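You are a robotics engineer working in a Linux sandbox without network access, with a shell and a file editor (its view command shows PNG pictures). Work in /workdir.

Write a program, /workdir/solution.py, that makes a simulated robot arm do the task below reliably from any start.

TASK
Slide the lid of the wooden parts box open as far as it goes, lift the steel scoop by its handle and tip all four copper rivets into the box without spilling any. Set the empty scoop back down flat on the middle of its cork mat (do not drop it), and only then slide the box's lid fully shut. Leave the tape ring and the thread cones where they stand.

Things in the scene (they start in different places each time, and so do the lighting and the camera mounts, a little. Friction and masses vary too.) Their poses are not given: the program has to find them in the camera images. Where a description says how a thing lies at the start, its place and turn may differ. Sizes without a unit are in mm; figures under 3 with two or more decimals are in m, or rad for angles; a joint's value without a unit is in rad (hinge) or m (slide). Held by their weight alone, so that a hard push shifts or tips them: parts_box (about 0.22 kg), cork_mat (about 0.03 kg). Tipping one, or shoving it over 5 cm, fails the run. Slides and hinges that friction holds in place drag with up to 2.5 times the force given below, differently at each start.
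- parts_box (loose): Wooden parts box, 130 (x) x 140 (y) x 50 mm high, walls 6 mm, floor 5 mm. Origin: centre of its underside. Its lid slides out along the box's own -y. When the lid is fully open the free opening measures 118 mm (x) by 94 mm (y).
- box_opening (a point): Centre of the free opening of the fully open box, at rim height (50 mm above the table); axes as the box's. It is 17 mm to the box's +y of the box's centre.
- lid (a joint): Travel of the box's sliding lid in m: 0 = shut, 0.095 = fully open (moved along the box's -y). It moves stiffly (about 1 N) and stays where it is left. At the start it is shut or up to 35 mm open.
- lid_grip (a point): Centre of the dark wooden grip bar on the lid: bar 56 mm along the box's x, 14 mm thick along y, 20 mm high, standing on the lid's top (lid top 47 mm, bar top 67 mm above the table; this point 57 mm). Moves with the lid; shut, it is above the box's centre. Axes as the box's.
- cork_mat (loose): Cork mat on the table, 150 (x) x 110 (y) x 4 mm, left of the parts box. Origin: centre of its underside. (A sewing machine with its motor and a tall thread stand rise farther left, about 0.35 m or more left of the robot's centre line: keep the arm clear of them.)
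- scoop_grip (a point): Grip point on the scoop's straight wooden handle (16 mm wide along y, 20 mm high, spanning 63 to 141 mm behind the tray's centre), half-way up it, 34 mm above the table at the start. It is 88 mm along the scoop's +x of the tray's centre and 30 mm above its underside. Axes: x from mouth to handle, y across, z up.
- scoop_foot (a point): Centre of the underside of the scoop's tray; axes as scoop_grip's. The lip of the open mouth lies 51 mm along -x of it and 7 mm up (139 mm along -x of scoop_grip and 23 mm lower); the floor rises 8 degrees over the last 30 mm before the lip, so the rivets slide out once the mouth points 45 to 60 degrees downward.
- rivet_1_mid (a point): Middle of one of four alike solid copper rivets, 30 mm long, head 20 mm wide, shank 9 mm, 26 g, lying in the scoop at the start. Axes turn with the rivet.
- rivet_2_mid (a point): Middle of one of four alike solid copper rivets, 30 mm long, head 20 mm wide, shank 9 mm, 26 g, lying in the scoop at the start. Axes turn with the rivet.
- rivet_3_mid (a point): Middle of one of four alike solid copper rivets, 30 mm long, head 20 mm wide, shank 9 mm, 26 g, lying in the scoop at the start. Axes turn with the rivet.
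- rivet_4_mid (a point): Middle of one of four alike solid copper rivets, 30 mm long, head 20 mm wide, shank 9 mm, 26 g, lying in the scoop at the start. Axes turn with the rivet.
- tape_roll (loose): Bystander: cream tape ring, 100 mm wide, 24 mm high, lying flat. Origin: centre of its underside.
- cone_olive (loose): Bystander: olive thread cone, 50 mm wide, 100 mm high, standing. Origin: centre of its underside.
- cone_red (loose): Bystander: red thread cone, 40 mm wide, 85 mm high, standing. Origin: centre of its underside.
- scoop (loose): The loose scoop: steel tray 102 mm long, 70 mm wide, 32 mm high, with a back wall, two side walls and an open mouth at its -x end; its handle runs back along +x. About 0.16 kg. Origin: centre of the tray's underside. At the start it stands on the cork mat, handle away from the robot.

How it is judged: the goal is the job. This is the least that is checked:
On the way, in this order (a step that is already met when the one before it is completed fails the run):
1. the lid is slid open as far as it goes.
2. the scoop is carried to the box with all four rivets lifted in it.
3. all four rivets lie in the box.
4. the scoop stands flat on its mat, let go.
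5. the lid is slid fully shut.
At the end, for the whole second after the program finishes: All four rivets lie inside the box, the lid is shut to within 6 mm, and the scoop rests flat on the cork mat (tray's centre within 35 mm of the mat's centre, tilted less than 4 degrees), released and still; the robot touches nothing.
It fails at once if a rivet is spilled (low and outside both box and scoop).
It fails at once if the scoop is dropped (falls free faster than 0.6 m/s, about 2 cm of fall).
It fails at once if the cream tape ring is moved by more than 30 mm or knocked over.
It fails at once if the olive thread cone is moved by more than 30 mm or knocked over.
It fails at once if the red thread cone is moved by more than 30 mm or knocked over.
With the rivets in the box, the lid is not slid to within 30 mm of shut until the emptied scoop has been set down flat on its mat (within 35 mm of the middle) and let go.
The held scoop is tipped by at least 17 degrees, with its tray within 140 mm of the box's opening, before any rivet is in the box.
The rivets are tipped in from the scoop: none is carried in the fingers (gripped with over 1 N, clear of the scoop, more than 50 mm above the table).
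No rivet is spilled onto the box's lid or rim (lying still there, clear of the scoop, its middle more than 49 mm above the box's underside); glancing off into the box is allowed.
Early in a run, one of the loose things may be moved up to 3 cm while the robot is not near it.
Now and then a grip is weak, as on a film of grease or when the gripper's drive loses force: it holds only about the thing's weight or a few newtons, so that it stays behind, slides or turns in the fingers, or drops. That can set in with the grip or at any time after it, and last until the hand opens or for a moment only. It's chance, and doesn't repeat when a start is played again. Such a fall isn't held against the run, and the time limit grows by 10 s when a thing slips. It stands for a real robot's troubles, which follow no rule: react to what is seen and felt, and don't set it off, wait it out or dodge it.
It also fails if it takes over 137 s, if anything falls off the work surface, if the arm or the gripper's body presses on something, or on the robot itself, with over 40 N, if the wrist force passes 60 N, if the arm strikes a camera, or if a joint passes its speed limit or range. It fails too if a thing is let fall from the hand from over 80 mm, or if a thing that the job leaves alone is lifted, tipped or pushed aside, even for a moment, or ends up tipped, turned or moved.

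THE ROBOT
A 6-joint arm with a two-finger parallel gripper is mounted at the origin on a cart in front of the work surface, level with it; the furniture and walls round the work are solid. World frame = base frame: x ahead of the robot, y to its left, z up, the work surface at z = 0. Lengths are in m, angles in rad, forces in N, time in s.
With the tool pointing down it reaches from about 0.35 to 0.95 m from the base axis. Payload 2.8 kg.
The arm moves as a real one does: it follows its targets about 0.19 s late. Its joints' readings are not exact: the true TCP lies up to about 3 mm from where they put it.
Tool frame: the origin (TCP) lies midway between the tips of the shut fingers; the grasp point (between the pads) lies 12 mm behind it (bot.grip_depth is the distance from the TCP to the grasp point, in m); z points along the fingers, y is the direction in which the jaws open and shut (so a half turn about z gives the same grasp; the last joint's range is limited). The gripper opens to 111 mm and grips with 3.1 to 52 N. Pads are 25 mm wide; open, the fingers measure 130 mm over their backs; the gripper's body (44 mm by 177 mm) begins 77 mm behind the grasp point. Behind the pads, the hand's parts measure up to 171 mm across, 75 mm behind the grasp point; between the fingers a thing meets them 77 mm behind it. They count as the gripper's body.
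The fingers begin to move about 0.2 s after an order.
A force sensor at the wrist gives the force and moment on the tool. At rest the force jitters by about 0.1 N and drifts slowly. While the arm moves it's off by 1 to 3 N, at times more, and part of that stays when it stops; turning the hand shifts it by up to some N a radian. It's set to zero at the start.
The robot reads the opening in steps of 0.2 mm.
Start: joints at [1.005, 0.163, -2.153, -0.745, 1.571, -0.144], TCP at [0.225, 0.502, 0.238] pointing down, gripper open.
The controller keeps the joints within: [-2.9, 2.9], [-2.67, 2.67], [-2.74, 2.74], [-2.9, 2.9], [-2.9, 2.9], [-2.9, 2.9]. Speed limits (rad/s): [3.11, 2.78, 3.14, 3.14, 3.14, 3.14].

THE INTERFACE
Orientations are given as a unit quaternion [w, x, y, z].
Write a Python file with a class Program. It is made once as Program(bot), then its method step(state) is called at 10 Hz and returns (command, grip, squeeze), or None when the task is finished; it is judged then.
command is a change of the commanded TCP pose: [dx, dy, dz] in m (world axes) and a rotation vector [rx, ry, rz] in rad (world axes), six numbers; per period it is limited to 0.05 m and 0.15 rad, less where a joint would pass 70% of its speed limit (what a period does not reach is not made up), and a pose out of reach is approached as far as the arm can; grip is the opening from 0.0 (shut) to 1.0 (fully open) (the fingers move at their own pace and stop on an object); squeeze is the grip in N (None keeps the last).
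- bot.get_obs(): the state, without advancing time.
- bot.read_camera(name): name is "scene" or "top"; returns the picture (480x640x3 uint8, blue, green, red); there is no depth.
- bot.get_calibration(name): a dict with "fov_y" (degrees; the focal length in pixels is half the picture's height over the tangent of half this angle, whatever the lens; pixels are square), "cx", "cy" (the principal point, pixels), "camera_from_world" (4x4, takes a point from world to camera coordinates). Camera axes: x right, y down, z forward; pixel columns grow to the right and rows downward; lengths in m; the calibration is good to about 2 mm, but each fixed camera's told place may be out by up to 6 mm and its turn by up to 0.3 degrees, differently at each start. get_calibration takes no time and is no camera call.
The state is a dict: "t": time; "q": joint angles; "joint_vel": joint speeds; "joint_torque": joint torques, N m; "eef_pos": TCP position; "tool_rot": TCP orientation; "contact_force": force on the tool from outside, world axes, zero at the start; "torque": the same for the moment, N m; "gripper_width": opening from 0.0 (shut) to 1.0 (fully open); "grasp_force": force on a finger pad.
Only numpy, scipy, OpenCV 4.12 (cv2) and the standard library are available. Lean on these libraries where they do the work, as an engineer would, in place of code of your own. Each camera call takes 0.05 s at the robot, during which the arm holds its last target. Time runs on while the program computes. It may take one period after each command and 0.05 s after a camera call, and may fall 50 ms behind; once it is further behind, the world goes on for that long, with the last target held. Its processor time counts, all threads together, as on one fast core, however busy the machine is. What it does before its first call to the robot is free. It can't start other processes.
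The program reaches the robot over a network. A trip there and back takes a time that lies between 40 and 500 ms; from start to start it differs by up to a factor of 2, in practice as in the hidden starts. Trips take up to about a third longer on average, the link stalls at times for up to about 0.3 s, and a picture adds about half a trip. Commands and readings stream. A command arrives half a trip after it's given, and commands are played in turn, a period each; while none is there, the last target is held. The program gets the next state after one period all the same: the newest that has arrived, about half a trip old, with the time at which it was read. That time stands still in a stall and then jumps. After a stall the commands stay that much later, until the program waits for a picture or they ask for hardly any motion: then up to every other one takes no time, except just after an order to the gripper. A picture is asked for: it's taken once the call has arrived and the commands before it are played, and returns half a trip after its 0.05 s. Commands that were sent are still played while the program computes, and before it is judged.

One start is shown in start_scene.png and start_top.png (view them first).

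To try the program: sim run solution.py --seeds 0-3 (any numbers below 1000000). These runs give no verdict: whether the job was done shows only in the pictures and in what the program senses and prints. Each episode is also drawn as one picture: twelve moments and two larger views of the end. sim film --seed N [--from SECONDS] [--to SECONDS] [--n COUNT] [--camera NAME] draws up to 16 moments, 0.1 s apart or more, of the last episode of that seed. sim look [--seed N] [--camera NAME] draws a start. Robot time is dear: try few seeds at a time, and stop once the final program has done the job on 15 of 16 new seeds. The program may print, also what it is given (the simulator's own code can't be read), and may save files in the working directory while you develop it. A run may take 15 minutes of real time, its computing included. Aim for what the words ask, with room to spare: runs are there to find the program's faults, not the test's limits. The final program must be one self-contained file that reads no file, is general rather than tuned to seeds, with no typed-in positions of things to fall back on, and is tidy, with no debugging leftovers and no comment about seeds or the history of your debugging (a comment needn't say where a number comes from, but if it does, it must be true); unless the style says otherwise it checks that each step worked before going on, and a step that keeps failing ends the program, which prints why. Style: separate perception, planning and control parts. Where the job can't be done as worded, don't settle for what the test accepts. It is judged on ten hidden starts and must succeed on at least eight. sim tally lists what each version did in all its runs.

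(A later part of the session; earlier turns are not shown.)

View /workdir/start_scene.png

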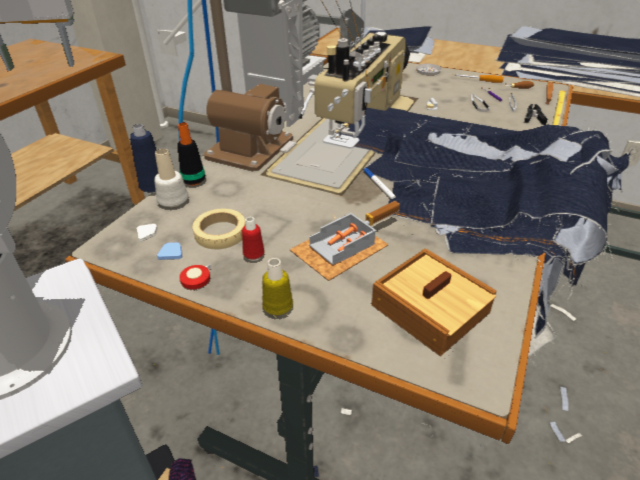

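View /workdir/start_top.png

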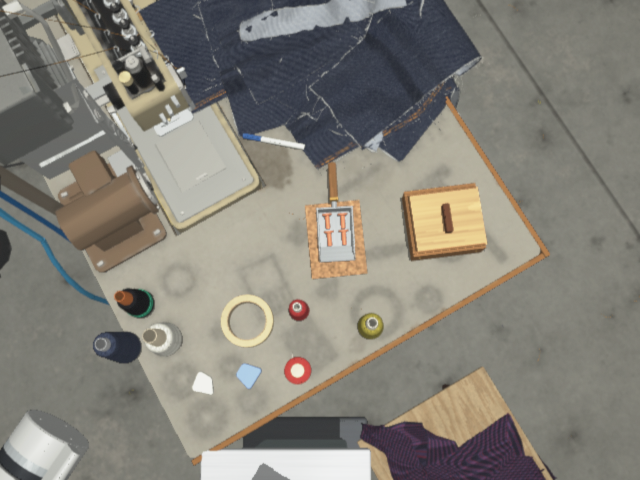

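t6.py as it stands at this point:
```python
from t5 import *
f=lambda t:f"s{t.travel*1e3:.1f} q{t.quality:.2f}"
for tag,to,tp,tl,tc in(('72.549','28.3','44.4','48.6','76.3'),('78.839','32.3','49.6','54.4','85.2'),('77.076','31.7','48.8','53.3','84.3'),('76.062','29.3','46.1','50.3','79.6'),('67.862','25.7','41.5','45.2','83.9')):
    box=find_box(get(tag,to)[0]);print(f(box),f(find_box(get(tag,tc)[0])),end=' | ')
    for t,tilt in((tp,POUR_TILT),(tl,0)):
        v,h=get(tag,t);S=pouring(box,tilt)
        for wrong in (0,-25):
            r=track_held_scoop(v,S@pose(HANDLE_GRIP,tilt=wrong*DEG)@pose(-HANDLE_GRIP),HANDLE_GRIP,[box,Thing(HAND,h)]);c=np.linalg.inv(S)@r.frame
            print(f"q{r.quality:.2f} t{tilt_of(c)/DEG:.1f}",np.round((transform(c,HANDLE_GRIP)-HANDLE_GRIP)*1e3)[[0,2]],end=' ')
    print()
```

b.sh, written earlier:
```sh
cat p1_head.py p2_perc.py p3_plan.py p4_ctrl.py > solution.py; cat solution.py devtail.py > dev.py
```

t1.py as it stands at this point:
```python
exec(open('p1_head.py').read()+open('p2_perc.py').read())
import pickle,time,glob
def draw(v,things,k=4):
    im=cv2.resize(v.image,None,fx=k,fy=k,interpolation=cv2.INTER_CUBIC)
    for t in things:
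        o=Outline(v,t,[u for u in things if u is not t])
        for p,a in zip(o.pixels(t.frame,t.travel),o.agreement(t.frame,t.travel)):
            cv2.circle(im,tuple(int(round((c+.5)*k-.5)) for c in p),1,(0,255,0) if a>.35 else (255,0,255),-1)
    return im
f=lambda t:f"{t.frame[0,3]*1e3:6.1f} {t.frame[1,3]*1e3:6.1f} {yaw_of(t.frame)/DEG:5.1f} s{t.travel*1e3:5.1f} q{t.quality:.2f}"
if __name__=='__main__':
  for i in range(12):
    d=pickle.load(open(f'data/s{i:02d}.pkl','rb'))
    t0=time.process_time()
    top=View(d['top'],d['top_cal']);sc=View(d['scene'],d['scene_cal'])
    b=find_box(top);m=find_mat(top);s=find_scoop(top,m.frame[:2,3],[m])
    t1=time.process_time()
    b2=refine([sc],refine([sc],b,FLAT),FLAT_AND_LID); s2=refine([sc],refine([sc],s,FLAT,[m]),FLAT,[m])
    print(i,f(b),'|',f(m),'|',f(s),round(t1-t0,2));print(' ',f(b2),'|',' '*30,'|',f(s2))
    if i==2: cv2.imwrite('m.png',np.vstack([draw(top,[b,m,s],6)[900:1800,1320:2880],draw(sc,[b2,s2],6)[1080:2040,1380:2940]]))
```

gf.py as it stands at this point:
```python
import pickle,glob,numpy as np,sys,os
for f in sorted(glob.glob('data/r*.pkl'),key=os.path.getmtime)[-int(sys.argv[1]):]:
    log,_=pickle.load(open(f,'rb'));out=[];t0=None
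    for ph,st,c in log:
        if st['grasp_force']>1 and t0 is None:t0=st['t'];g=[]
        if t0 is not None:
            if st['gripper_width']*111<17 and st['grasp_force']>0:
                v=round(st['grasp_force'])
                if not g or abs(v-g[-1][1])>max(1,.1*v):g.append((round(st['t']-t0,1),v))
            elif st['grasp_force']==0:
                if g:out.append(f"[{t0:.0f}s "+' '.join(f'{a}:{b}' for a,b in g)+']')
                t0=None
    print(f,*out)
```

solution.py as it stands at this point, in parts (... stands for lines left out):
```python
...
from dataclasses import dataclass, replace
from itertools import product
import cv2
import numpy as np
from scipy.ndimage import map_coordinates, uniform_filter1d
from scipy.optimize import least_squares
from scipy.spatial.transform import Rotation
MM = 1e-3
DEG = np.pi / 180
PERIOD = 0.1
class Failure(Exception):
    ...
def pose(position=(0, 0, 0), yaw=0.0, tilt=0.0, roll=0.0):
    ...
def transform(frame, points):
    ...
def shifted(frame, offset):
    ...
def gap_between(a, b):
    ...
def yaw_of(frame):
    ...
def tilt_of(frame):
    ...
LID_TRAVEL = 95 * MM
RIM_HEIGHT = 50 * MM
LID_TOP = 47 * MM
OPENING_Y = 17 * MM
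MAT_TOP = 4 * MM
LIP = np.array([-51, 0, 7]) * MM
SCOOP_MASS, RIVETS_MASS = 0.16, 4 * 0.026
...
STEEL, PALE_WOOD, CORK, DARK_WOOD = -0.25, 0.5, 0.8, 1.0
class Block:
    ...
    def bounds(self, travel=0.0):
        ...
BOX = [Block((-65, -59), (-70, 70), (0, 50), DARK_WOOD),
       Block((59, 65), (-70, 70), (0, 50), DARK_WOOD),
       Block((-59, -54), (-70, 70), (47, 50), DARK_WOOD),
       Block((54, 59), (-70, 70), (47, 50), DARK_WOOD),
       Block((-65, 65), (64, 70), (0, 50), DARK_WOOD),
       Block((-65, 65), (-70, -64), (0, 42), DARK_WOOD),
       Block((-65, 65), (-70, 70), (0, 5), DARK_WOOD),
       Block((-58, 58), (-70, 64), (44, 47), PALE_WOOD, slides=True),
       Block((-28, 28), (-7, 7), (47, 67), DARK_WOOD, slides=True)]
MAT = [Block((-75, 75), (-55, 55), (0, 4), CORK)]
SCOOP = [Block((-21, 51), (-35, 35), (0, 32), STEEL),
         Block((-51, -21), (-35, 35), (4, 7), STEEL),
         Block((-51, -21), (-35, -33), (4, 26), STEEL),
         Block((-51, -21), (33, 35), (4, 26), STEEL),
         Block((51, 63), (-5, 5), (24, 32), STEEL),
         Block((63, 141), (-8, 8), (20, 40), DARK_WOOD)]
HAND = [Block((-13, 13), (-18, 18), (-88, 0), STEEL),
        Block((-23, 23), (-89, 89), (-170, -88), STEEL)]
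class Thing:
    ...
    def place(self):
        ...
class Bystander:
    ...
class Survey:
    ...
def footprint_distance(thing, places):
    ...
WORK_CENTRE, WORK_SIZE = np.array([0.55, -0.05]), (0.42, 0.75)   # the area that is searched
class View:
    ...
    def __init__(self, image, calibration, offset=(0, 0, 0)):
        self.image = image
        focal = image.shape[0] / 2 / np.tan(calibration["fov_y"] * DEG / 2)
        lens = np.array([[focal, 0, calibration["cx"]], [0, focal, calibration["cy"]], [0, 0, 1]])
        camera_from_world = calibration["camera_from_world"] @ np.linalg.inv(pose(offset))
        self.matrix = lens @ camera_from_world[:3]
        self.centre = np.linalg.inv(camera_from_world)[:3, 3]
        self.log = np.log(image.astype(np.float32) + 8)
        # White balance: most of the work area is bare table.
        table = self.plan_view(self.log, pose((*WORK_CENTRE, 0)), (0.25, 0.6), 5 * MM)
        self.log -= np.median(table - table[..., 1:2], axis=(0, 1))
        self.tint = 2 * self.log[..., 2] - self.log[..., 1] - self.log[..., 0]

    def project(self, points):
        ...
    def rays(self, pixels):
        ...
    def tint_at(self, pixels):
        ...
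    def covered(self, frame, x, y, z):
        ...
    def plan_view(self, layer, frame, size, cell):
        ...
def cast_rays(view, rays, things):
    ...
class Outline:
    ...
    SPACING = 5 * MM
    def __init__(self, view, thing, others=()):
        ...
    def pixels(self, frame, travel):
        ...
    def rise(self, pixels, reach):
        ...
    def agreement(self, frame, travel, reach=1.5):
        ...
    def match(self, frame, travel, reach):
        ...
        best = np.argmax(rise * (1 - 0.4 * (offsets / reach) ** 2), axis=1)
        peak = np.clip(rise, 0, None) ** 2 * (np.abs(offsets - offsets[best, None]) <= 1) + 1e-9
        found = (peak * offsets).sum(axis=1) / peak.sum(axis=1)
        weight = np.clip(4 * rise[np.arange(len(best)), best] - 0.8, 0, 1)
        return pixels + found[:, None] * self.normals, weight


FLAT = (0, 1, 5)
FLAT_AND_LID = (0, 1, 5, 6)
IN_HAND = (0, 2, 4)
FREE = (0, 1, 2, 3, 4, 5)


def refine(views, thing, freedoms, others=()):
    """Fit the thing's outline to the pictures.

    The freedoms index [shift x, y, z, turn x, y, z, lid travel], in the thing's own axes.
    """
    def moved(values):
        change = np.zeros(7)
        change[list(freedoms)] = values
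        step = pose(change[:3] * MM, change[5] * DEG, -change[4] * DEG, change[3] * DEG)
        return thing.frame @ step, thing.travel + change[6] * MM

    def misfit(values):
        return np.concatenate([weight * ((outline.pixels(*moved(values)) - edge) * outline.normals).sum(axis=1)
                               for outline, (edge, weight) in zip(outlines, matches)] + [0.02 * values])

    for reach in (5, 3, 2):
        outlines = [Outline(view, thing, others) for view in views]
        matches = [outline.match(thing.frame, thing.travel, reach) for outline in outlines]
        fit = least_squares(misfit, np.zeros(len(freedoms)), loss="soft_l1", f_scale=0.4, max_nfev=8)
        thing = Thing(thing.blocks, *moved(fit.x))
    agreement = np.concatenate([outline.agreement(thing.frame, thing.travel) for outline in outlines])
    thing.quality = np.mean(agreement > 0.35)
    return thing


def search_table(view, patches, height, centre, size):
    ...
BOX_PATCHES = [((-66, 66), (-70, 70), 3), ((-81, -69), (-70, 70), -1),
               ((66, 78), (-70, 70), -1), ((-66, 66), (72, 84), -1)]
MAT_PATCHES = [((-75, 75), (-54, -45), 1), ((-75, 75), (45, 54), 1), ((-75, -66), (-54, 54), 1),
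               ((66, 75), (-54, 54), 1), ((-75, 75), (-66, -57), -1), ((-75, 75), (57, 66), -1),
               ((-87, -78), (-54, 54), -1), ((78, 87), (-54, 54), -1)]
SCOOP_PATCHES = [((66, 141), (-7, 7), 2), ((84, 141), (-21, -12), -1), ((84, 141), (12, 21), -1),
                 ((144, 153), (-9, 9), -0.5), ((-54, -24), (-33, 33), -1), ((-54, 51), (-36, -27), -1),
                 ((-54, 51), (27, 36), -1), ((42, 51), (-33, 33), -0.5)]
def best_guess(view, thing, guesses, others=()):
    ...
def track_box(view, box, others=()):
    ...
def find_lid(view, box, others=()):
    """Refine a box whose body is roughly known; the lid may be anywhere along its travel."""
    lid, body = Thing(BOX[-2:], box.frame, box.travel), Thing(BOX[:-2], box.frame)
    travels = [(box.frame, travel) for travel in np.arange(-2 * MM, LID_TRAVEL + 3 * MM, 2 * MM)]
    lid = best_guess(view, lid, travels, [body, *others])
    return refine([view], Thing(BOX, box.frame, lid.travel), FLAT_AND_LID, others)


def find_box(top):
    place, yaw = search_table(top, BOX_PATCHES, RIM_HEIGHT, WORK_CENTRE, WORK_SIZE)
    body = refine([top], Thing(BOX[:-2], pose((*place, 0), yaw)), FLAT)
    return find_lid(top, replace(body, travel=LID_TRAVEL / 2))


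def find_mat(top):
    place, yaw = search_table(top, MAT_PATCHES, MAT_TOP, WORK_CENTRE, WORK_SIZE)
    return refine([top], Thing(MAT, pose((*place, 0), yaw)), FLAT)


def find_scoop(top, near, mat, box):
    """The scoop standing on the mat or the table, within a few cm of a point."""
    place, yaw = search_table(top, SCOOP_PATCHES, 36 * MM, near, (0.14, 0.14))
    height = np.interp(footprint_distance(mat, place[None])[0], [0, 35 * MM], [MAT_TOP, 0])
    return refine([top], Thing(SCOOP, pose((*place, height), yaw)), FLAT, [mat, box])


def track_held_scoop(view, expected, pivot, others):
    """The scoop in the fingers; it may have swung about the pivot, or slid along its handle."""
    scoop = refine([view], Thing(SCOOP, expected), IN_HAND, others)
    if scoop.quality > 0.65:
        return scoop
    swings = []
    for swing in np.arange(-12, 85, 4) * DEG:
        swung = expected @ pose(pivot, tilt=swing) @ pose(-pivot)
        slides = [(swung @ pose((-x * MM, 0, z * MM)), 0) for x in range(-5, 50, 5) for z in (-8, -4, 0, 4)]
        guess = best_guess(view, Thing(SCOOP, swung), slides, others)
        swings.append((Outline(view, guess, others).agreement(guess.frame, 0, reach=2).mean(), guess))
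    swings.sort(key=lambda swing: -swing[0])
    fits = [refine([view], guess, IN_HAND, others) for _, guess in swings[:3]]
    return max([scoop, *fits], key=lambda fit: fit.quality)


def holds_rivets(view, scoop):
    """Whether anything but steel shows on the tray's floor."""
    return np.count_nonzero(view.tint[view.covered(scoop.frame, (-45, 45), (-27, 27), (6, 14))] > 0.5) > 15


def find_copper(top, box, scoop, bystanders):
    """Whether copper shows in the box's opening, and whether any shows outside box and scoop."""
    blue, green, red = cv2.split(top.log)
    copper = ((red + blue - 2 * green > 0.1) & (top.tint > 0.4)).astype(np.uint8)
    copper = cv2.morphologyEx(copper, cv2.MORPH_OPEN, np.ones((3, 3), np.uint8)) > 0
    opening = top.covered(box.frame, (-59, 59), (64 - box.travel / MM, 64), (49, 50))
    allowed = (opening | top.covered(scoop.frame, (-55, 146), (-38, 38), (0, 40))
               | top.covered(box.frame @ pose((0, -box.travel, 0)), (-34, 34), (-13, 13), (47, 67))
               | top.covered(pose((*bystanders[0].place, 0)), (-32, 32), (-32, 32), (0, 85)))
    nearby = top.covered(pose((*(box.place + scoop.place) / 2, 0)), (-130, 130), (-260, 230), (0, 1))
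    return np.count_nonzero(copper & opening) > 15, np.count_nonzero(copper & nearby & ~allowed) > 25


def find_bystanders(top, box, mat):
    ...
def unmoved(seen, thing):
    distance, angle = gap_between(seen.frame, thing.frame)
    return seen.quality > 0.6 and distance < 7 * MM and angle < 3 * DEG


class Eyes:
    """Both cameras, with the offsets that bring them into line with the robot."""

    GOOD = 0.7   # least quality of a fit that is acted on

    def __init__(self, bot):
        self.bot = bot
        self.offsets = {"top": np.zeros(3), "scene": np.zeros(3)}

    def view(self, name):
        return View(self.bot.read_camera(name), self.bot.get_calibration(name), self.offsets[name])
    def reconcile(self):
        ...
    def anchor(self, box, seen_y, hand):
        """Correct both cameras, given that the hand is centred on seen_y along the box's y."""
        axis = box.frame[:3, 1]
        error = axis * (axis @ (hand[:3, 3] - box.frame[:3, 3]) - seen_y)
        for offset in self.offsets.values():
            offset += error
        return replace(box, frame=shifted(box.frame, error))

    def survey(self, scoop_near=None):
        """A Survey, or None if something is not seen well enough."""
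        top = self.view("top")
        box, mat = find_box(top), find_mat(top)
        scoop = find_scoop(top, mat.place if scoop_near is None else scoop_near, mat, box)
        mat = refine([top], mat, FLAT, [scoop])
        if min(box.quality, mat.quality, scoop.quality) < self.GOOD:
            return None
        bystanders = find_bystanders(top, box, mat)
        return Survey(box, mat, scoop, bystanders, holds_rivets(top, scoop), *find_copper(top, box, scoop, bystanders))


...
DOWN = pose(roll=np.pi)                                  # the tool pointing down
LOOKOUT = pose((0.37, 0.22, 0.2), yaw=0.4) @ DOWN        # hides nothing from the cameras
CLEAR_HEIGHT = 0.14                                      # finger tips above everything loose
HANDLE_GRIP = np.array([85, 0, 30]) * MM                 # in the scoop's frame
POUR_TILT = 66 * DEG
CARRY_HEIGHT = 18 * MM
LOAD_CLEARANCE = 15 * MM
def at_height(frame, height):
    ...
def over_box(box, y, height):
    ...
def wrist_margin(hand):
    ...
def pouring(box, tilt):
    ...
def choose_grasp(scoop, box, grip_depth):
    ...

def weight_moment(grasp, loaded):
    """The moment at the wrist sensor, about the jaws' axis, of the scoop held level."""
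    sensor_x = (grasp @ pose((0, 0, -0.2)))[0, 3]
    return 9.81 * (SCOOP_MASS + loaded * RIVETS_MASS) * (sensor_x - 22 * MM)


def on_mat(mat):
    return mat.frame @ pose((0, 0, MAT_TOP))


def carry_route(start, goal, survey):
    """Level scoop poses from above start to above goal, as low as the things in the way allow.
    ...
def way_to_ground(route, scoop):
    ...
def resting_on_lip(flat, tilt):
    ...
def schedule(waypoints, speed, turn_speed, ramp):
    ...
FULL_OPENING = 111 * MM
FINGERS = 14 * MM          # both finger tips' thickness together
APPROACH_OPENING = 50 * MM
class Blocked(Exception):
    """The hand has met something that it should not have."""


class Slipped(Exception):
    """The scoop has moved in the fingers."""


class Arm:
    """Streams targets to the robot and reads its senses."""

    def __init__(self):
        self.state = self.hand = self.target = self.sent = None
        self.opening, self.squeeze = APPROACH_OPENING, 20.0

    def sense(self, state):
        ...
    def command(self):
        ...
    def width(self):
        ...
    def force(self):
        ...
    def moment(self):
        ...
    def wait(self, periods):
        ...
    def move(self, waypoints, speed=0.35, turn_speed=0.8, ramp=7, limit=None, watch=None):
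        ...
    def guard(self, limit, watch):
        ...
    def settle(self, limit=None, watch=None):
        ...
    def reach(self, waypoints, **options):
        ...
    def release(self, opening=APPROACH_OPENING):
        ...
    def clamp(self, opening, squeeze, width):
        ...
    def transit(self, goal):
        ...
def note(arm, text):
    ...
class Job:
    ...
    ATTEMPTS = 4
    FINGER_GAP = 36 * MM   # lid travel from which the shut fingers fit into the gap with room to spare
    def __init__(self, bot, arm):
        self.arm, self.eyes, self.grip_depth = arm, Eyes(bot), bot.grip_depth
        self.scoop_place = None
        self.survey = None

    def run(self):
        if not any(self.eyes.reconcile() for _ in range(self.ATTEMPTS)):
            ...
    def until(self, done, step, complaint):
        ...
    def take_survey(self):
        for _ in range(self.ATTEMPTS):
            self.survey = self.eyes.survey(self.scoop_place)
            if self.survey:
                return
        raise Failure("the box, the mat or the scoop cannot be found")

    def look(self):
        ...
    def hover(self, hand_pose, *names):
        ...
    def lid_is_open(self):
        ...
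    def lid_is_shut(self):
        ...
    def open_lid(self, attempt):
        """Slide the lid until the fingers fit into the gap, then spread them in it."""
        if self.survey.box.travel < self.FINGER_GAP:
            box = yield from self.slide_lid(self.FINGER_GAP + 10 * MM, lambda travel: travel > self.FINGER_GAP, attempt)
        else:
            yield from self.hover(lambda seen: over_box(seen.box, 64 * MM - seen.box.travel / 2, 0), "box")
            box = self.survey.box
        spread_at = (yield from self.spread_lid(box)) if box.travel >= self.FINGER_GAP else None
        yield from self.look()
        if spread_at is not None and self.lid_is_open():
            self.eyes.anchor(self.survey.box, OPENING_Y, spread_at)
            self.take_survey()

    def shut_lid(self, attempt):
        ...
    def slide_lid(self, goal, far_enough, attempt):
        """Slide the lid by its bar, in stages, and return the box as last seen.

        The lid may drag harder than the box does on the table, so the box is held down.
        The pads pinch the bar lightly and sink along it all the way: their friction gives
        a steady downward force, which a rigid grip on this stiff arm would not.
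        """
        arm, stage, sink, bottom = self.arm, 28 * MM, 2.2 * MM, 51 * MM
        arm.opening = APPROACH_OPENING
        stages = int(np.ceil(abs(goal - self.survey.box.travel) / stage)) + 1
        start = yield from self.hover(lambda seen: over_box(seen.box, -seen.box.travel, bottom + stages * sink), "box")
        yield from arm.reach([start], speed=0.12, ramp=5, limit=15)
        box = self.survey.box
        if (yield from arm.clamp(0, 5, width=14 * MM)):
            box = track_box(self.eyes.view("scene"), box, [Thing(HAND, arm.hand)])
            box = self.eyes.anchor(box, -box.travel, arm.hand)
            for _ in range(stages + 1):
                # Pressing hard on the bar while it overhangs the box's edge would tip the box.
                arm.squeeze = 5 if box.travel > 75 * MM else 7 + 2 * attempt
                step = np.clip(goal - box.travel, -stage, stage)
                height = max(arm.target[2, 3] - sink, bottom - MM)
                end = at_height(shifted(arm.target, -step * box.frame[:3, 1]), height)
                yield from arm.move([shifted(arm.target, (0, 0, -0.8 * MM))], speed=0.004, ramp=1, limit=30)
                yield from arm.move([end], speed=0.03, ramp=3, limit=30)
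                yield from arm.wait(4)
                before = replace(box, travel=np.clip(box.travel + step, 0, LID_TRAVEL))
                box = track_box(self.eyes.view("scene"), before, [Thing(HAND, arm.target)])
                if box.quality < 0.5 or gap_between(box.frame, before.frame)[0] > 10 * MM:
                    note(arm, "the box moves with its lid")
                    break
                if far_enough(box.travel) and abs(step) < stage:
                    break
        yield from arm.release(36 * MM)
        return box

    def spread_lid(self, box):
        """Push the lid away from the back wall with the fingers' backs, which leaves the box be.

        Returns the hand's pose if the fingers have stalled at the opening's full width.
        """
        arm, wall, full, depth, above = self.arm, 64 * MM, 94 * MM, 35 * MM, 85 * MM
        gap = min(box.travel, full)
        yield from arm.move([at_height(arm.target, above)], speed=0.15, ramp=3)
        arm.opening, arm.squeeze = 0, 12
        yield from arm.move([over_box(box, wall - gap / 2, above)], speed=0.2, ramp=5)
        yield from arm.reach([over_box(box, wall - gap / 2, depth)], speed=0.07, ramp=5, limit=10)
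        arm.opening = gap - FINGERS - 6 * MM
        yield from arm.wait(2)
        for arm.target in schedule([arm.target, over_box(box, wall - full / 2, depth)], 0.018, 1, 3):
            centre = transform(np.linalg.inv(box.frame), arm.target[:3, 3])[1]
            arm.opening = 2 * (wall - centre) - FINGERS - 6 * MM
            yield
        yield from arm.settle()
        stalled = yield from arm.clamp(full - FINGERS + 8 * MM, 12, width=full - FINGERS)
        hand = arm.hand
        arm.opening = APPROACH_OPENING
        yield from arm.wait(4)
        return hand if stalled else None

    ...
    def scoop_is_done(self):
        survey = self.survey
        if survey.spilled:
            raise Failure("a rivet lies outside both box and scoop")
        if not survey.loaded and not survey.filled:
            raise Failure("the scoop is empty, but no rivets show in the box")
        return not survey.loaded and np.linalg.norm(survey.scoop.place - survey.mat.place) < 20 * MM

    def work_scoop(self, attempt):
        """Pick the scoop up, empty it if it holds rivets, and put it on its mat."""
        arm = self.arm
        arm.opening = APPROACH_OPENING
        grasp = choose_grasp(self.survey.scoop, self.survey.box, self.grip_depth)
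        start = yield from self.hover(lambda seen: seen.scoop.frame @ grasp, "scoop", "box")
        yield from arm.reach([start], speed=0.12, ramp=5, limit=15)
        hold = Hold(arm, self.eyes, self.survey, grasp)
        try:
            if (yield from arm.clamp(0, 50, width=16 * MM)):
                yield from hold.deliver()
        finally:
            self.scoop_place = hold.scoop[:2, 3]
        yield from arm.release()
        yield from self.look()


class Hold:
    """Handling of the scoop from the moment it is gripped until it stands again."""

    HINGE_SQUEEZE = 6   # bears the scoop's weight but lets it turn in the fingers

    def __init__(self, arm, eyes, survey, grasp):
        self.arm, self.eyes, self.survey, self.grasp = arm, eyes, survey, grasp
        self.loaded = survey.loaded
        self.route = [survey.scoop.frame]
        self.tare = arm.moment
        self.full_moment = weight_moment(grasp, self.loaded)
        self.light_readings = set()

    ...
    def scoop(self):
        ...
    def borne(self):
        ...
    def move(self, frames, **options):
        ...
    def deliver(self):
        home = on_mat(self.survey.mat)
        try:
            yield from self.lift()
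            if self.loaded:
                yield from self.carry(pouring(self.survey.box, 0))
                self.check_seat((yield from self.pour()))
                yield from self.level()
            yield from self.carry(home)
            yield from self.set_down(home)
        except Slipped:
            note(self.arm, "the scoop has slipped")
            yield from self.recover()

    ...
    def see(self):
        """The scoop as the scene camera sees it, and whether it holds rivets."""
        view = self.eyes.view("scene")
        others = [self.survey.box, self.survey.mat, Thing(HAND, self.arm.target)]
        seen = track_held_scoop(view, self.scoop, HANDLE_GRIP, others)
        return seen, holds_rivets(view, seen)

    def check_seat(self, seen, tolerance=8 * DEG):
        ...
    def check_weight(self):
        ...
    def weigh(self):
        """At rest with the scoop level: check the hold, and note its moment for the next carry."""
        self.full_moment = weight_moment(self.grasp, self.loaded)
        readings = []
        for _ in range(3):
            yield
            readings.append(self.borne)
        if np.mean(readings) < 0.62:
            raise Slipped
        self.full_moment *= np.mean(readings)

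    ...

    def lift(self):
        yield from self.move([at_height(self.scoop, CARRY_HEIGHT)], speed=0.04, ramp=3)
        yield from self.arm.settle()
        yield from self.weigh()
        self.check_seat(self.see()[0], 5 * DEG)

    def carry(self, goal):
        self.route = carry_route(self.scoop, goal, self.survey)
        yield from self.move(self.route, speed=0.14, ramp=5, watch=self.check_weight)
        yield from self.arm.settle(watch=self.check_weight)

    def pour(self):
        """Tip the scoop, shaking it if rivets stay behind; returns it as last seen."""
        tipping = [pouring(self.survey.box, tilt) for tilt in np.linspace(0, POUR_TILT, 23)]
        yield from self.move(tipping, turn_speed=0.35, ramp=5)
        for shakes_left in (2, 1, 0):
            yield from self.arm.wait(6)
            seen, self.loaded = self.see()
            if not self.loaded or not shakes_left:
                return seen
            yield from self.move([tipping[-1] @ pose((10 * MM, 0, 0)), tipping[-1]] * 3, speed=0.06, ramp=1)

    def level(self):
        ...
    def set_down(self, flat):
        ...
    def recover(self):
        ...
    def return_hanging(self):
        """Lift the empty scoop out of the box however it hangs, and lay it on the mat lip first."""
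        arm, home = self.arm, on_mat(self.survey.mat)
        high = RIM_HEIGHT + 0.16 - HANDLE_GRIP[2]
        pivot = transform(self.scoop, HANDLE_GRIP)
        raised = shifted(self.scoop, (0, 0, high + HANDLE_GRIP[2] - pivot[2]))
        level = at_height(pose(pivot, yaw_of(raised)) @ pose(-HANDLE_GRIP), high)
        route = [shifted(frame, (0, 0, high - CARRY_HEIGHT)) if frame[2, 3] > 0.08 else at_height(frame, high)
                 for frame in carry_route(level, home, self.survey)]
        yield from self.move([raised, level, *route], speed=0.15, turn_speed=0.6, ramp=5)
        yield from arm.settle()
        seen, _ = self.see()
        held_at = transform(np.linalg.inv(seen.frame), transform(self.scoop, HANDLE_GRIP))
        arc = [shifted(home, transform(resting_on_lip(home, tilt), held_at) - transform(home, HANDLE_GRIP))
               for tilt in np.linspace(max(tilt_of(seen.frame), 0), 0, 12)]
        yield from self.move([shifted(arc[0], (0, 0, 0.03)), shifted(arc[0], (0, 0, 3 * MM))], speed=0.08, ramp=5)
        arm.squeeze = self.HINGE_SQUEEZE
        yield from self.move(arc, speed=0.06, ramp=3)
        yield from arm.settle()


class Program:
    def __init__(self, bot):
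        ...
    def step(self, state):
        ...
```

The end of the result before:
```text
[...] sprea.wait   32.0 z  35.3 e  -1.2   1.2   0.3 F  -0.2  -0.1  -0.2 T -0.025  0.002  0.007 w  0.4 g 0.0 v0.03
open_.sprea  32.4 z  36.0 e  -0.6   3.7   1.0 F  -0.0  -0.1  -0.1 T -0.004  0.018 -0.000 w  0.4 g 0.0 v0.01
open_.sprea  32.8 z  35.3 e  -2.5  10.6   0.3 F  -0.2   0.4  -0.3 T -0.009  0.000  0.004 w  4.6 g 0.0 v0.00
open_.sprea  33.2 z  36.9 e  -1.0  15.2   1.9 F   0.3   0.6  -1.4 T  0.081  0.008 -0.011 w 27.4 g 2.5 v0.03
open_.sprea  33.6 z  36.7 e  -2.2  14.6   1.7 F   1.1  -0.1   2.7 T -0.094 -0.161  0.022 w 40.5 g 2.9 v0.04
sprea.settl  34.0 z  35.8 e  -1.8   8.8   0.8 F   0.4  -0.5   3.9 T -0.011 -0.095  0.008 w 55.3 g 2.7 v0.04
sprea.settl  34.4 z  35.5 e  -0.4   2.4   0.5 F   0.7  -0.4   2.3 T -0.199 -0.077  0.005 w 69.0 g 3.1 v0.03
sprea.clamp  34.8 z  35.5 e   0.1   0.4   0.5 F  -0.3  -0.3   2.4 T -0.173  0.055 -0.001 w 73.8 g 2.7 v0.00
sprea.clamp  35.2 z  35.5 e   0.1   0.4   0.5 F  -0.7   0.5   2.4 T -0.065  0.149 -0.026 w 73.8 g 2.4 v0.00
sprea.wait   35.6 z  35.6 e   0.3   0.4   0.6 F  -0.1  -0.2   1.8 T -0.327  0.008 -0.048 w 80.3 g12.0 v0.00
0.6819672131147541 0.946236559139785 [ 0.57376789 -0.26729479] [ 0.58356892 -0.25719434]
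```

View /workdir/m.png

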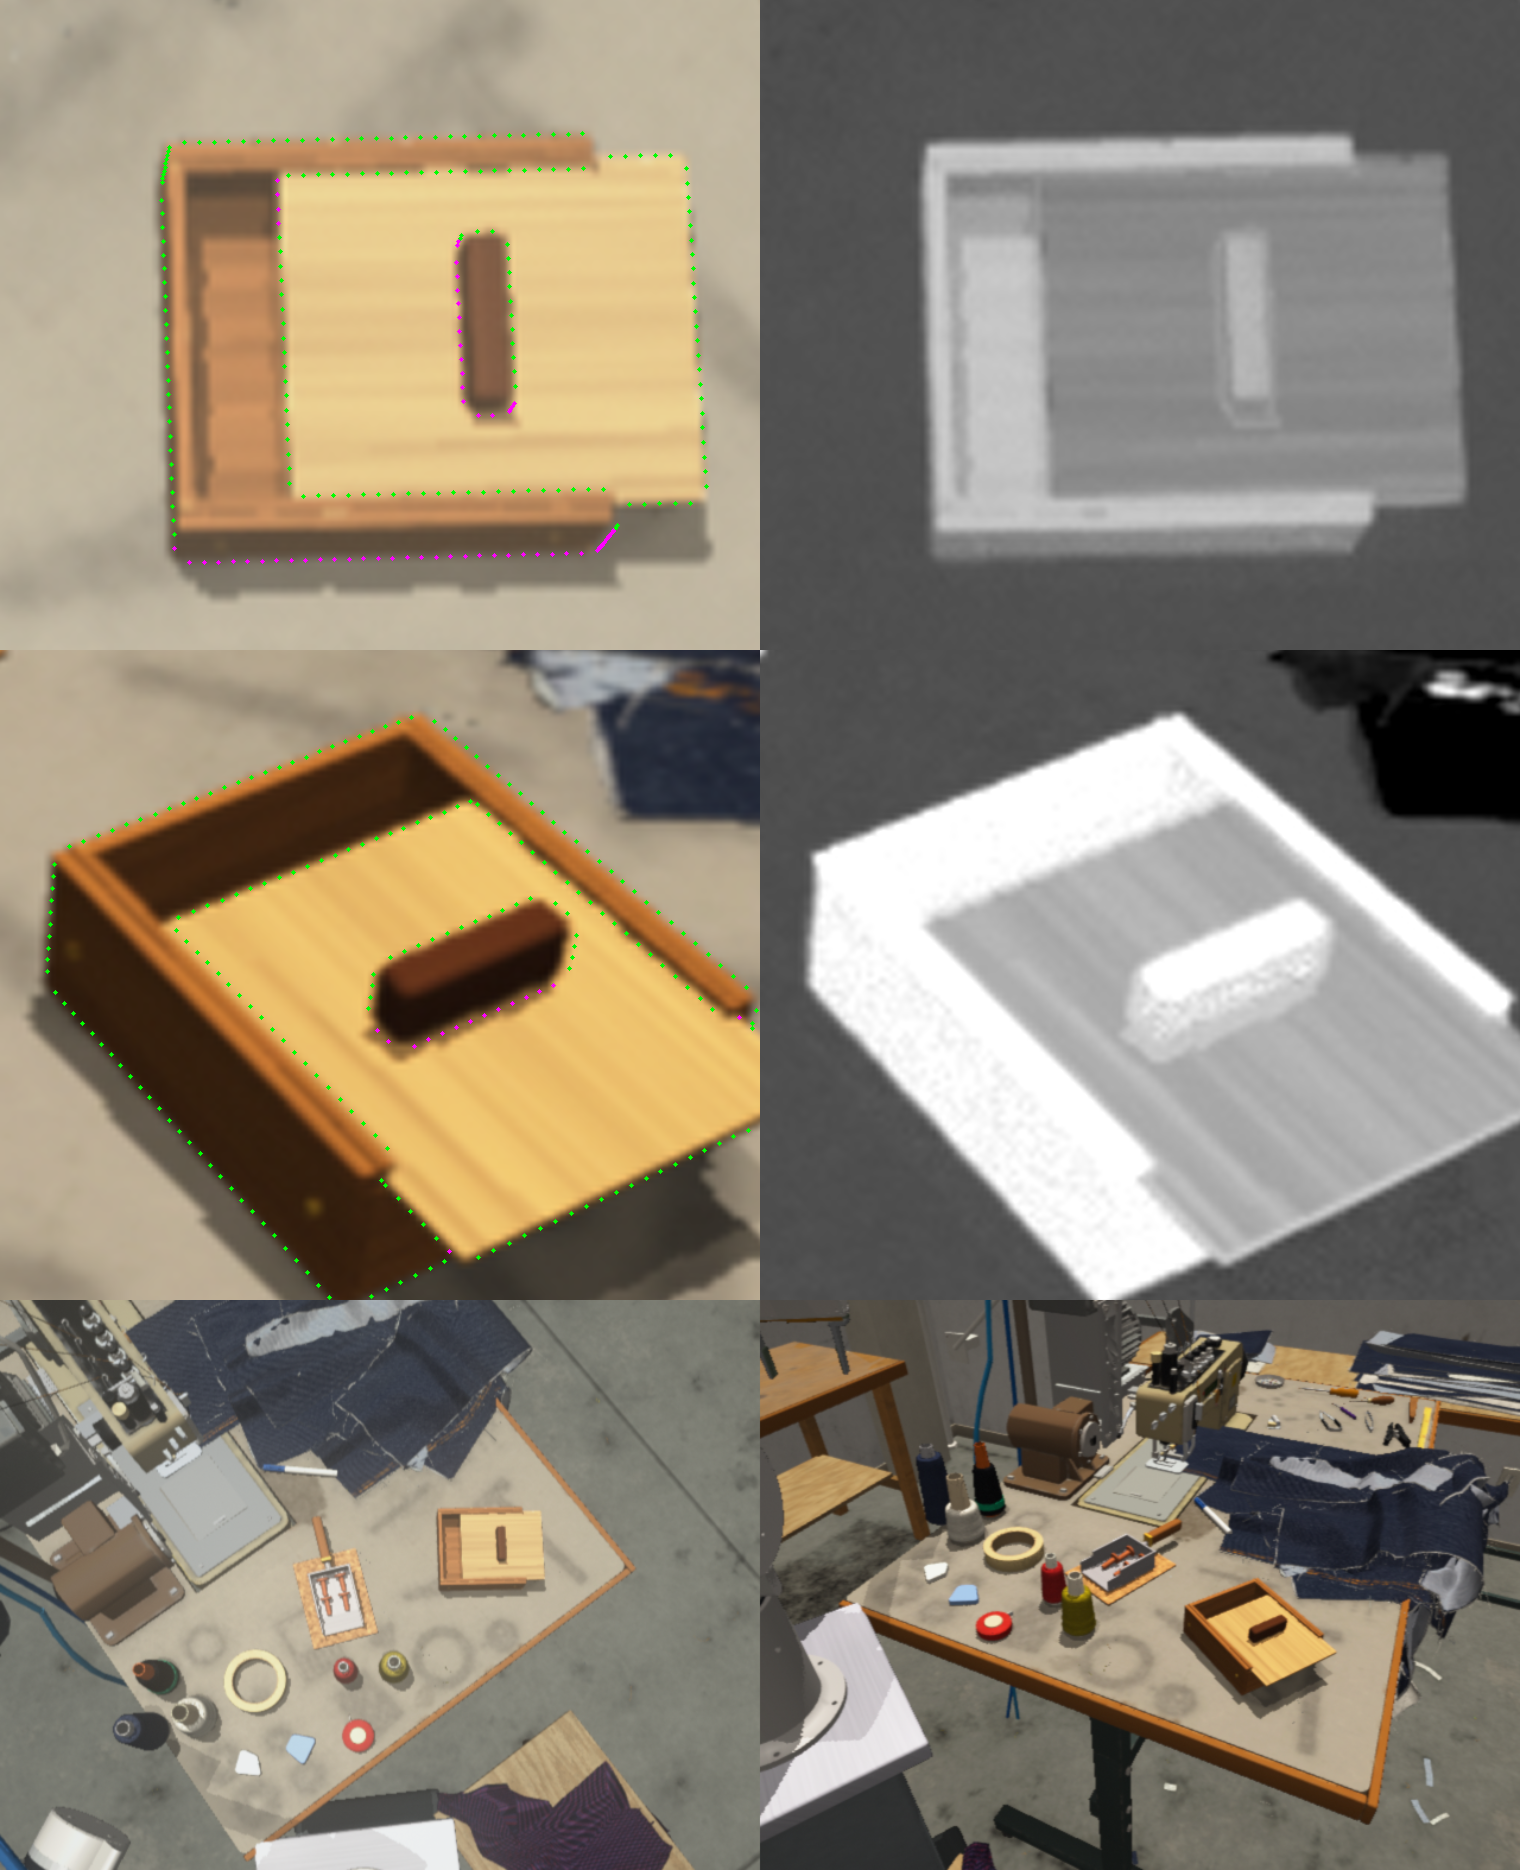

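```bash
cd /workdir; python3 - <<'E'
def rep(s,a,b):
    assert a in s,a
    return s.replace(a,b)
s=open('p2_perc.py').read()
s=rep(s,'''        self.log = np.log(image.astype(np.float32) + 8)
''','''        haze = np.float32(np.percentile(image[::4, ::4], 0.5))
        self.log = np.log(np.maximum(image.astype(np.float32) - haze, 0) + 20)
''')
s=rep(s,"np.mean(agreement > 0.35)","np.mean(agreement > 0.3)")
s=rep(s,'''def find_box(top):
    place, yaw = search_table(top, BOX_PATCHES, RIM_HEIGHT, WORK_CENTRE, WORK_SIZE)''','''def search_area(earlier):
    """Round the thing's earlier place if there is one, or else the whole work area."""
    return (earlier.place, (0.12, 0.12)) if earlier else (WORK_CENTRE, WORK_SIZE)


def find_box(top, earlier=None):
    place, yaw = search_table(top, BOX_PATCHES, RIM_HEIGHT, *search_area(earlier))''')
s=rep(s,'''def find_mat(top):
    place, yaw = search_table(top, MAT_PATCHES, MAT_TOP, WORK_CENTRE, WORK_SIZE)''','''def find_mat(top, earlier=None):
    place, yaw = search_table(top, MAT_PATCHES, MAT_TOP, *search_area(earlier))''')
s=rep(s,'''def find_scoop(top, near, mat, box):
    """The scoop standing on the mat or the table, within a few cm of a point."""
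    place, yaw = search_table(top, SCOOP_PATCHES, 36 * MM, near, (0.14, 0.14))''','''def find_scoop(top, mat, box, centre, size):
    """The scoop standing on the mat or the table."""
    place, yaw = search_table(top, SCOOP_PATCHES, 36 * MM, centre, size)''')
s=rep(s,'''def track_held_scoop(''','''def find_fallen_scoop(top, scene, box):
    """The scoop with its mouth in the box and its underside leaning on the far wall."""
    fits = []
    for tilt in np.arange(5, 66, 12) * DEG:
        lip_x = max(62 * MM - 45 * MM / np.tan(tilt), -45 * MM)
        lip_z = RIM_HEIGHT + LIP[2] - (62 * MM - lip_x) * np.tan(tilt)
        for yaw in (-10 * DEG, 0, 10 * DEG):
            guesses = [(box.frame @ pose((lip_x + x * MM, OPENING_Y + y * MM, lip_z), yaw, tilt) @ pose(-LIP), 0)
                       for x, y in product(range(-30, 31, 6), range(-12, 13, 6))]
            guess = best_guess(top, Thing(SCOOP, guesses[len(guesses) // 2][0]), guesses, [box])
            fits.append(refine([top, scene], guess, FREE, [box]))
    return max(fits, key=lambda fit: fit.quality)


def track_held_scoop(''')
i=s.index("    def survey(")
s=s[:i]+'''    def survey(self, earlier):
        """A Survey, or None if something is not seen well enough."""
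        top = self.view("top")
        box, mat = find_box(top, earlier and earlier.box), find_mat(top, earlier and earlier.mat)
        scoop = find_scoop(top, mat, box, *search_area(mat))
        if scoop.quality < 0.85:
            fits = [scoop, find_scoop(top, mat, box, WORK_CENTRE, WORK_SIZE)]
            if holds_steel(top, box):
                fits = [find_fallen_scoop(top, self.view("scene"), box)]
            scoop = max(fits, key=lambda fit: fit.quality)
        box, mat = find_lid(top, box, [scoop]), refine([top], mat, FLAT, [scoop])
        if min(box.quality, mat.quality, scoop.quality) < GOOD_FIT:
            return None
        bystanders = find_bystanders(top, box, mat)
        return Survey(box, mat, scoop, bystanders, holds_rivets(top, scoop), *find_copper(top, box, scoop, bystanders))


'''
s=rep(s,'''    GOOD = 0.7   # least quality of a fit that is acted on

''','').replace("self.GOOD","GOOD_FIT").replace("seen.quality > 0.6 and","seen.quality > GOOD_FIT and")
s=rep(s,"FLAT = (0, 1, 5)","GOOD_FIT = 0.6   # least quality that is acted on\nFLAT = (0, 1, 5)")
s=rep(s,"    if scoop.quality > 0.65:","    if scoop.quality > 0.75:")
s=rep(s,'''def find_copper(''','''def holds_steel(top, box):
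    """Whether the scoop's tray shows in the box's opening."""
    return np.mean(top.tint[top.covered(box.frame, (-50, 50), (-25, 60), (49, 50))] < 0) > 0.08


def find_copper(''')
open('p2_perc.py','w').write(s)

s=open('p4_ctrl.py').read()
s=rep(s,'''        self.scoop_place = None
        self.survey = None
''','''        self.survey = None
        self.lid_drag = 2.0            # until it has been felt
        self.grasp = self.tare = None
''')
s=rep(s,'''            self.survey = self.eyes.survey(self.scoop_place)
            if self.survey:
                return''','''            survey = self.eyes.survey(self.survey)
            if survey:
                self.survey = survey
                return''')
s=rep(s,"arm, stage, sink, bottom = self.arm, 28 * MM, 2.2 * MM, 51 * MM","arm, stage, sink, bottom = self.arm, 27 * MM, 1.7 * MM, 52 * MM")
s=rep(s,"stages = int(np.ceil(abs(goal - self.survey.box.travel) / stage)) + 1","stages = int(np.ceil(abs(goal - self.survey.box.travel) / stage))")
s=rep(s,"bottom + stages * sink)","bottom + max(stages, 3) * sink)")
s=rep(s,"range(stages + 1):","range(stages + 2):")
s=rep(s,"arm.squeeze = 5 if box.travel > 75 * MM else 7 + 2 * attempt","arm.squeeze = (np.clip(3.4 * self.lid_drag, 5, 11) if box.travel > 80 * MM else 12) + 1.5 * attempt")
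s=s.replace("limit=30","limit=42")
s=rep(s,'''                if box.quality < 0.5 or gap_between(box.frame, before.frame)[0] > 10 * MM:
                    note(arm, "the box moves with its lid")
                    break
''','''                if box.quality < 0.5:
                    box = before
                    break
                dragged = box.frame[:3, 3] - before.frame[:3, 3]
                if np.linalg.norm(dragged) > 12 * MM:
                    note(arm, "the box has moved with its lid; drawing it back")
                    arm.squeeze = 4
                    yield from arm.move([shifted(arm.target, (0, 0, MM) - dragged)], speed=0.03, ramp=3)
                    box = replace(before, travel=0)
                    break
''')
s=rep(s,'''        yield from arm.wait(2)
        for arm.target in''','''        yield from arm.wait(2)
        drags = []
        for arm.target in''')
s=rep(s,'''            yield
        yield from arm.settle()
        stalled =''','''            yield
            drags.append(arm.state["grasp_force"])
        yield from arm.settle()
        drags = [drag for drag in drags + [arm.state["grasp_force"]] if drag > 0.5]
        self.lid_drag = np.median(drags) if drags else self.lid_drag
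        stalled =''')
s=rep(s,'''        if not survey.loaded and not survey.filled:
            raise Failure("the scoop is empty, but no rivets show in the box")
        return not survey.loaded and np.linalg.norm(survey.scoop.place - survey.mat.place) < 20 * MM
''','''        done = not survey.loaded and np.linalg.norm(survey.scoop.place - survey.mat.place) < 20 * MM
        if done and not survey.filled:
            raise Failure("the scoop is empty, but no rivets show in the box")
        return done
''')
i=s.index("        grasp = choose_grasp(");j=s.index("        yield from arm.release()\n        yield from self.look()\n\n\nclass Hold")
s=s[:i]+'''        standing = not lies_in_box(self.survey.scoop.frame, self.survey.box)
        if standing:
            self.grasp = choose_grasp(self.survey.scoop, self.survey.box, self.grip_depth)
        start = yield from self.hover(lambda seen: seen.scoop.frame @ self.grasp, "scoop", "box")
        yield from arm.reach([start], speed=0.12, ramp=5, limit=15)
        if standing:
            self.tare = arm.moment
        if (yield from arm.clamp(0, 50, width=16 * MM)):
            yield from Hold(arm, self.eyes, self.survey, self.grasp, self.tare).deliver()
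'''+s[j:]
s=rep(s,"survey, grasp):\n        self.arm, self.eyes","survey, grasp, tare):\n        self.arm, self.eyes")
s=rep(s,'''        self.tare = arm.moment
        self.full''','''        self.tare = tare   # the empty hand's moment in the attitude that holds the scoop level
        self.full''')
s=rep(s,'''            yield from self.lift()
            if self.loaded:
                yield from self.carry(pouring(self.survey.box, 0))
                self.check_seat((yield from self.pour()))
                yield from self.level()
''','''            fallen = lies_in_box(self.scoop, box)
            yield from self.lift_out_of_box() if fallen else self.lift()
            if self.loaded and not fallen:
                yield from self.carry(pouring(box, 0))
            if self.loaded or fallen:
                self.check_seat((yield from self.pour()))
                yield from self.level()
''')
s=rep(s,'''        home = on_mat(self.survey.mat)
        try:''','''        box, home = self.survey.box, on_mat(self.survey.mat)
        try:''')
s=rep(s,'''    def carry(self, goal):''','''    def lift_out_of_box(self):
        box, tilt = self.survey.box, tilt_of(self.scoop)
        above = pouring(box, tilt)
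        yield from self.move([at_height(self.scoop, above[2, 3] + 5 * MM), above], speed=0.05, ramp=3)

    def carry(self, goal):''')
s=rep(s,"for tilt in np.linspace(0, POUR_TILT, 23)]\n        yield from self.move(tipping","for tilt in np.linspace(tilt_of(self.scoop), POUR_TILT, 23)]\n        yield from self.move(tipping")
s=rep(s,'''        view = self.eyes.view("scene")
        others = [self.survey.box, self.survey.mat, Thing(HAND''','''        if self.arm.width < 8 * MM:
            raise Dropped
        view = self.eyes.view("scene")
        others = [self.survey.box, self.survey.mat, Thing(HAND''')
s=rep(s,'''class Arm:''','''class Dropped(Exception):
    """The scoop has left the fingers."""


class Arm:''')
s=rep(s,'''            yield from Hold(arm, self.eyes, self.survey, self.grasp, self.tare).deliver()
''','''            try:
                yield from Hold(arm, self.eyes, self.survey, self.grasp, self.tare).deliver()
            except Dropped:
                note(arm, "the scoop has dropped out of the fingers")
''')
s=rep(s,'''        box = self.survey.box
        # A loaded''','''        if self.arm.width < 8 * MM:
            raise Dropped
        box = self.survey.box
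        # A loaded''')
s=rep(s,"np.mean(readings) < 0.62","np.mean(readings) < 0.56")
open('p4_ctrl.py','w').write(s)
s=open('p3_plan.py').read()
s=rep(s,"def on_mat(",'''def lies_in_box(scoop, box):
    return footprint_distance(Thing(BOX[:-2], box.frame), transform(scoop, [LIP])[:, :2])[0] == 0


def on_mat(''')
open('p3_plan.py','w').write(s)
E
sh b.sh; cat > t8.py <<'E'
exec(open('solution.py').read())
import pickle,glob,time
class B:
    def read_camera(s,n):return s.d[n][2]
    def get_calibration(s,n):return s.d[n][3]
for f in sorted(glob.glob('data/r*.pkl')):
    log,pics=pickle.load(open(f,'rb'));b=B();b.d={'top':pics[0],'scene':pics[1]};e=Eyes(b);ok=e.reconcile();s=None;o=[];last=None
    for p in pics[2:]:
        if p[1]=='top' and p[0]!=last:
            last=p[0];b.d['top']=p;r=e.survey(s);s=r or s
            o.append(r and f"{r.box.travel*1e3:.1f}/{min(r.box.quality,r.mat.quality,r.scoop.quality):.2f}/{'L'*int(r.loaded)}{'F'*int(r.filled)}{'S'*int(r.spilled)}")
    print(f[5:12],ok,*o,[np.round(x.place*1e3).astype(int).tolist() for x in s.bystanders])
E
python3 t8.py; python3 t6.py
```

```text
r106.04 True 32.7/0.99/L 32.7/0.99/L 32.7/0.99/L 93.8/0.99/L 93.8/0.99/F -0.5/1.00/ [[388, -56], [394, -167], [373, 109]]
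r45.477 True 12.2/1.00/L 12.5/0.99/L 94.2/0.99/L 94.2/0.99/F -0.4/0.99/ [[523, 100], [388, -110], [397, 82]]
r48.155 True 28.3/0.99/L 28.3/0.94/L 32.6/0.94/L 94.1/0.94/L 94.1/0.94/F 94.1/0.94/F 94.3/0.94/F 79.5/0.91/F -0.0/0.89/ [[391, -50], [361, -110], [376, 127]]
r53.797 True 29.6/0.98/L [[403, -17], [400, -95], [403, 127]]
r67.862 True 26.4/0.98/L 26.2/0.99/L 95.3/0.99/L 95.3/0.99/F 5.5/0.99/ 0.1/0.99/ [[367, -29], [388, -152], [502, 163]]
r68.576 True 24.7/0.99/L 24.6/0.99/L 24.5/0.99/L 94.3/0.98/L 94.4/0.98/F 0.0/0.99/ [[382, 10], [379, -86], [367, 133]]
r72.396 True 18.3/0.99/L 18.3/1.00/L 94.6/1.00/L 94.6/1.00/L 94.6/0.99/L 94.6/0.99/F -0.1/0.99/ [[385, -29], [358, -146], [388, 130]]
r72.549 True 14.5/0.99/L 14.4/0.99/L 94.2/0.97/L 94.2/0.97/F -0.6/1.00/ [[379, -38], [364, -134], [379, 121]]
r76.062 True 11.4/0.99/L 11.4/0.99/L 93.8/0.97/L 93.7/0.97/F -0.7/0.98/ -0.3/0.98/ -0.1/0.98/ 0.3/0.99/ [[370, -38], [370, -113], [361, 121]]
r76.576 True 29.6/0.98/L 29.7/0.98/L 29.6/0.98/L 94.0/0.98/L 94.0/0.95/S [[379, -56], [382, -164], [364, 127]]
r77.076 True 0.1/0.99/L 0.1/0.99/L 93.5/0.98/L 93.5/0.98/F -0.9/1.00/ [[391, -53], [361, -131], [379, 88]]
r78.839 True 4.3/0.99/L 4.3/0.99/L 93.1/0.96/L 93.0/0.95/F -0.7/0.99/ [[358, -68], [358, -146], [406, 85]]
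r87.472 True 17.6/0.99/L 17.6/0.99/L 93.4/0.96/L 93.4/0.96/F -0.8/0.98/ [[373, -32], [388, -140], [367, 97]]
r89.525 True 11.7/0.99/L 11.6/1.00/L 11.6/1.00/L 94.7/1.00/L 94.7/1.00/F 0.1/0.99/ [[508, -86], [391, -104], [373, 109]]
r90.851 True 0.2/0.98/L 0.2/0.98/L 0.1/0.98/L 93.3/0.98/L 93.3/0.97/F 57.4/0.74/FS [[397, -50], [355, -146], [367, 133]]
s94.2 q0.97 s-0.6 q1.00 | q0.89 t-0.5 [ 1. -9.] q0.90 t-0.5 [ 1. -9.] q0.92 t2.8 [0. 3.] q0.92 t2.7 [0. 3.] 
s93.1 q0.96 s-0.7 q1.00 | q0.92 t-0.3 [ 2. -8.] q0.92 t-0.3 [ 2. -8.] q0.92 t4.0 [1. 4.] q0.91 t4.2 [1. 4.] 
s93.5 q0.98 s-0.9 q1.00 | q0.95 t0.6 [ 2. -5.] q0.95 t0.6 [ 2. -5.] q0.91 t4.4 [-0.  5.] q0.91 t4.4 [-0.  5.] 
s93.8 q0.97 s-0.7 q1.00 | q0.96 t1.3 [6. 6.] q0.96 t1.3 [6. 6.] q0.98 t2.2 [-4.  6.] q0.98 t2.2 [-4.  6.] 
s95.3 q0.99 s0.1 q1.00 | q0.94 t0.6 [ 1. -2.] q0.94 t0.6 [ 1. -2.] q0.94 t2.7 [-2.  4.] q0.94 t2.7 [-2.  4.]
```

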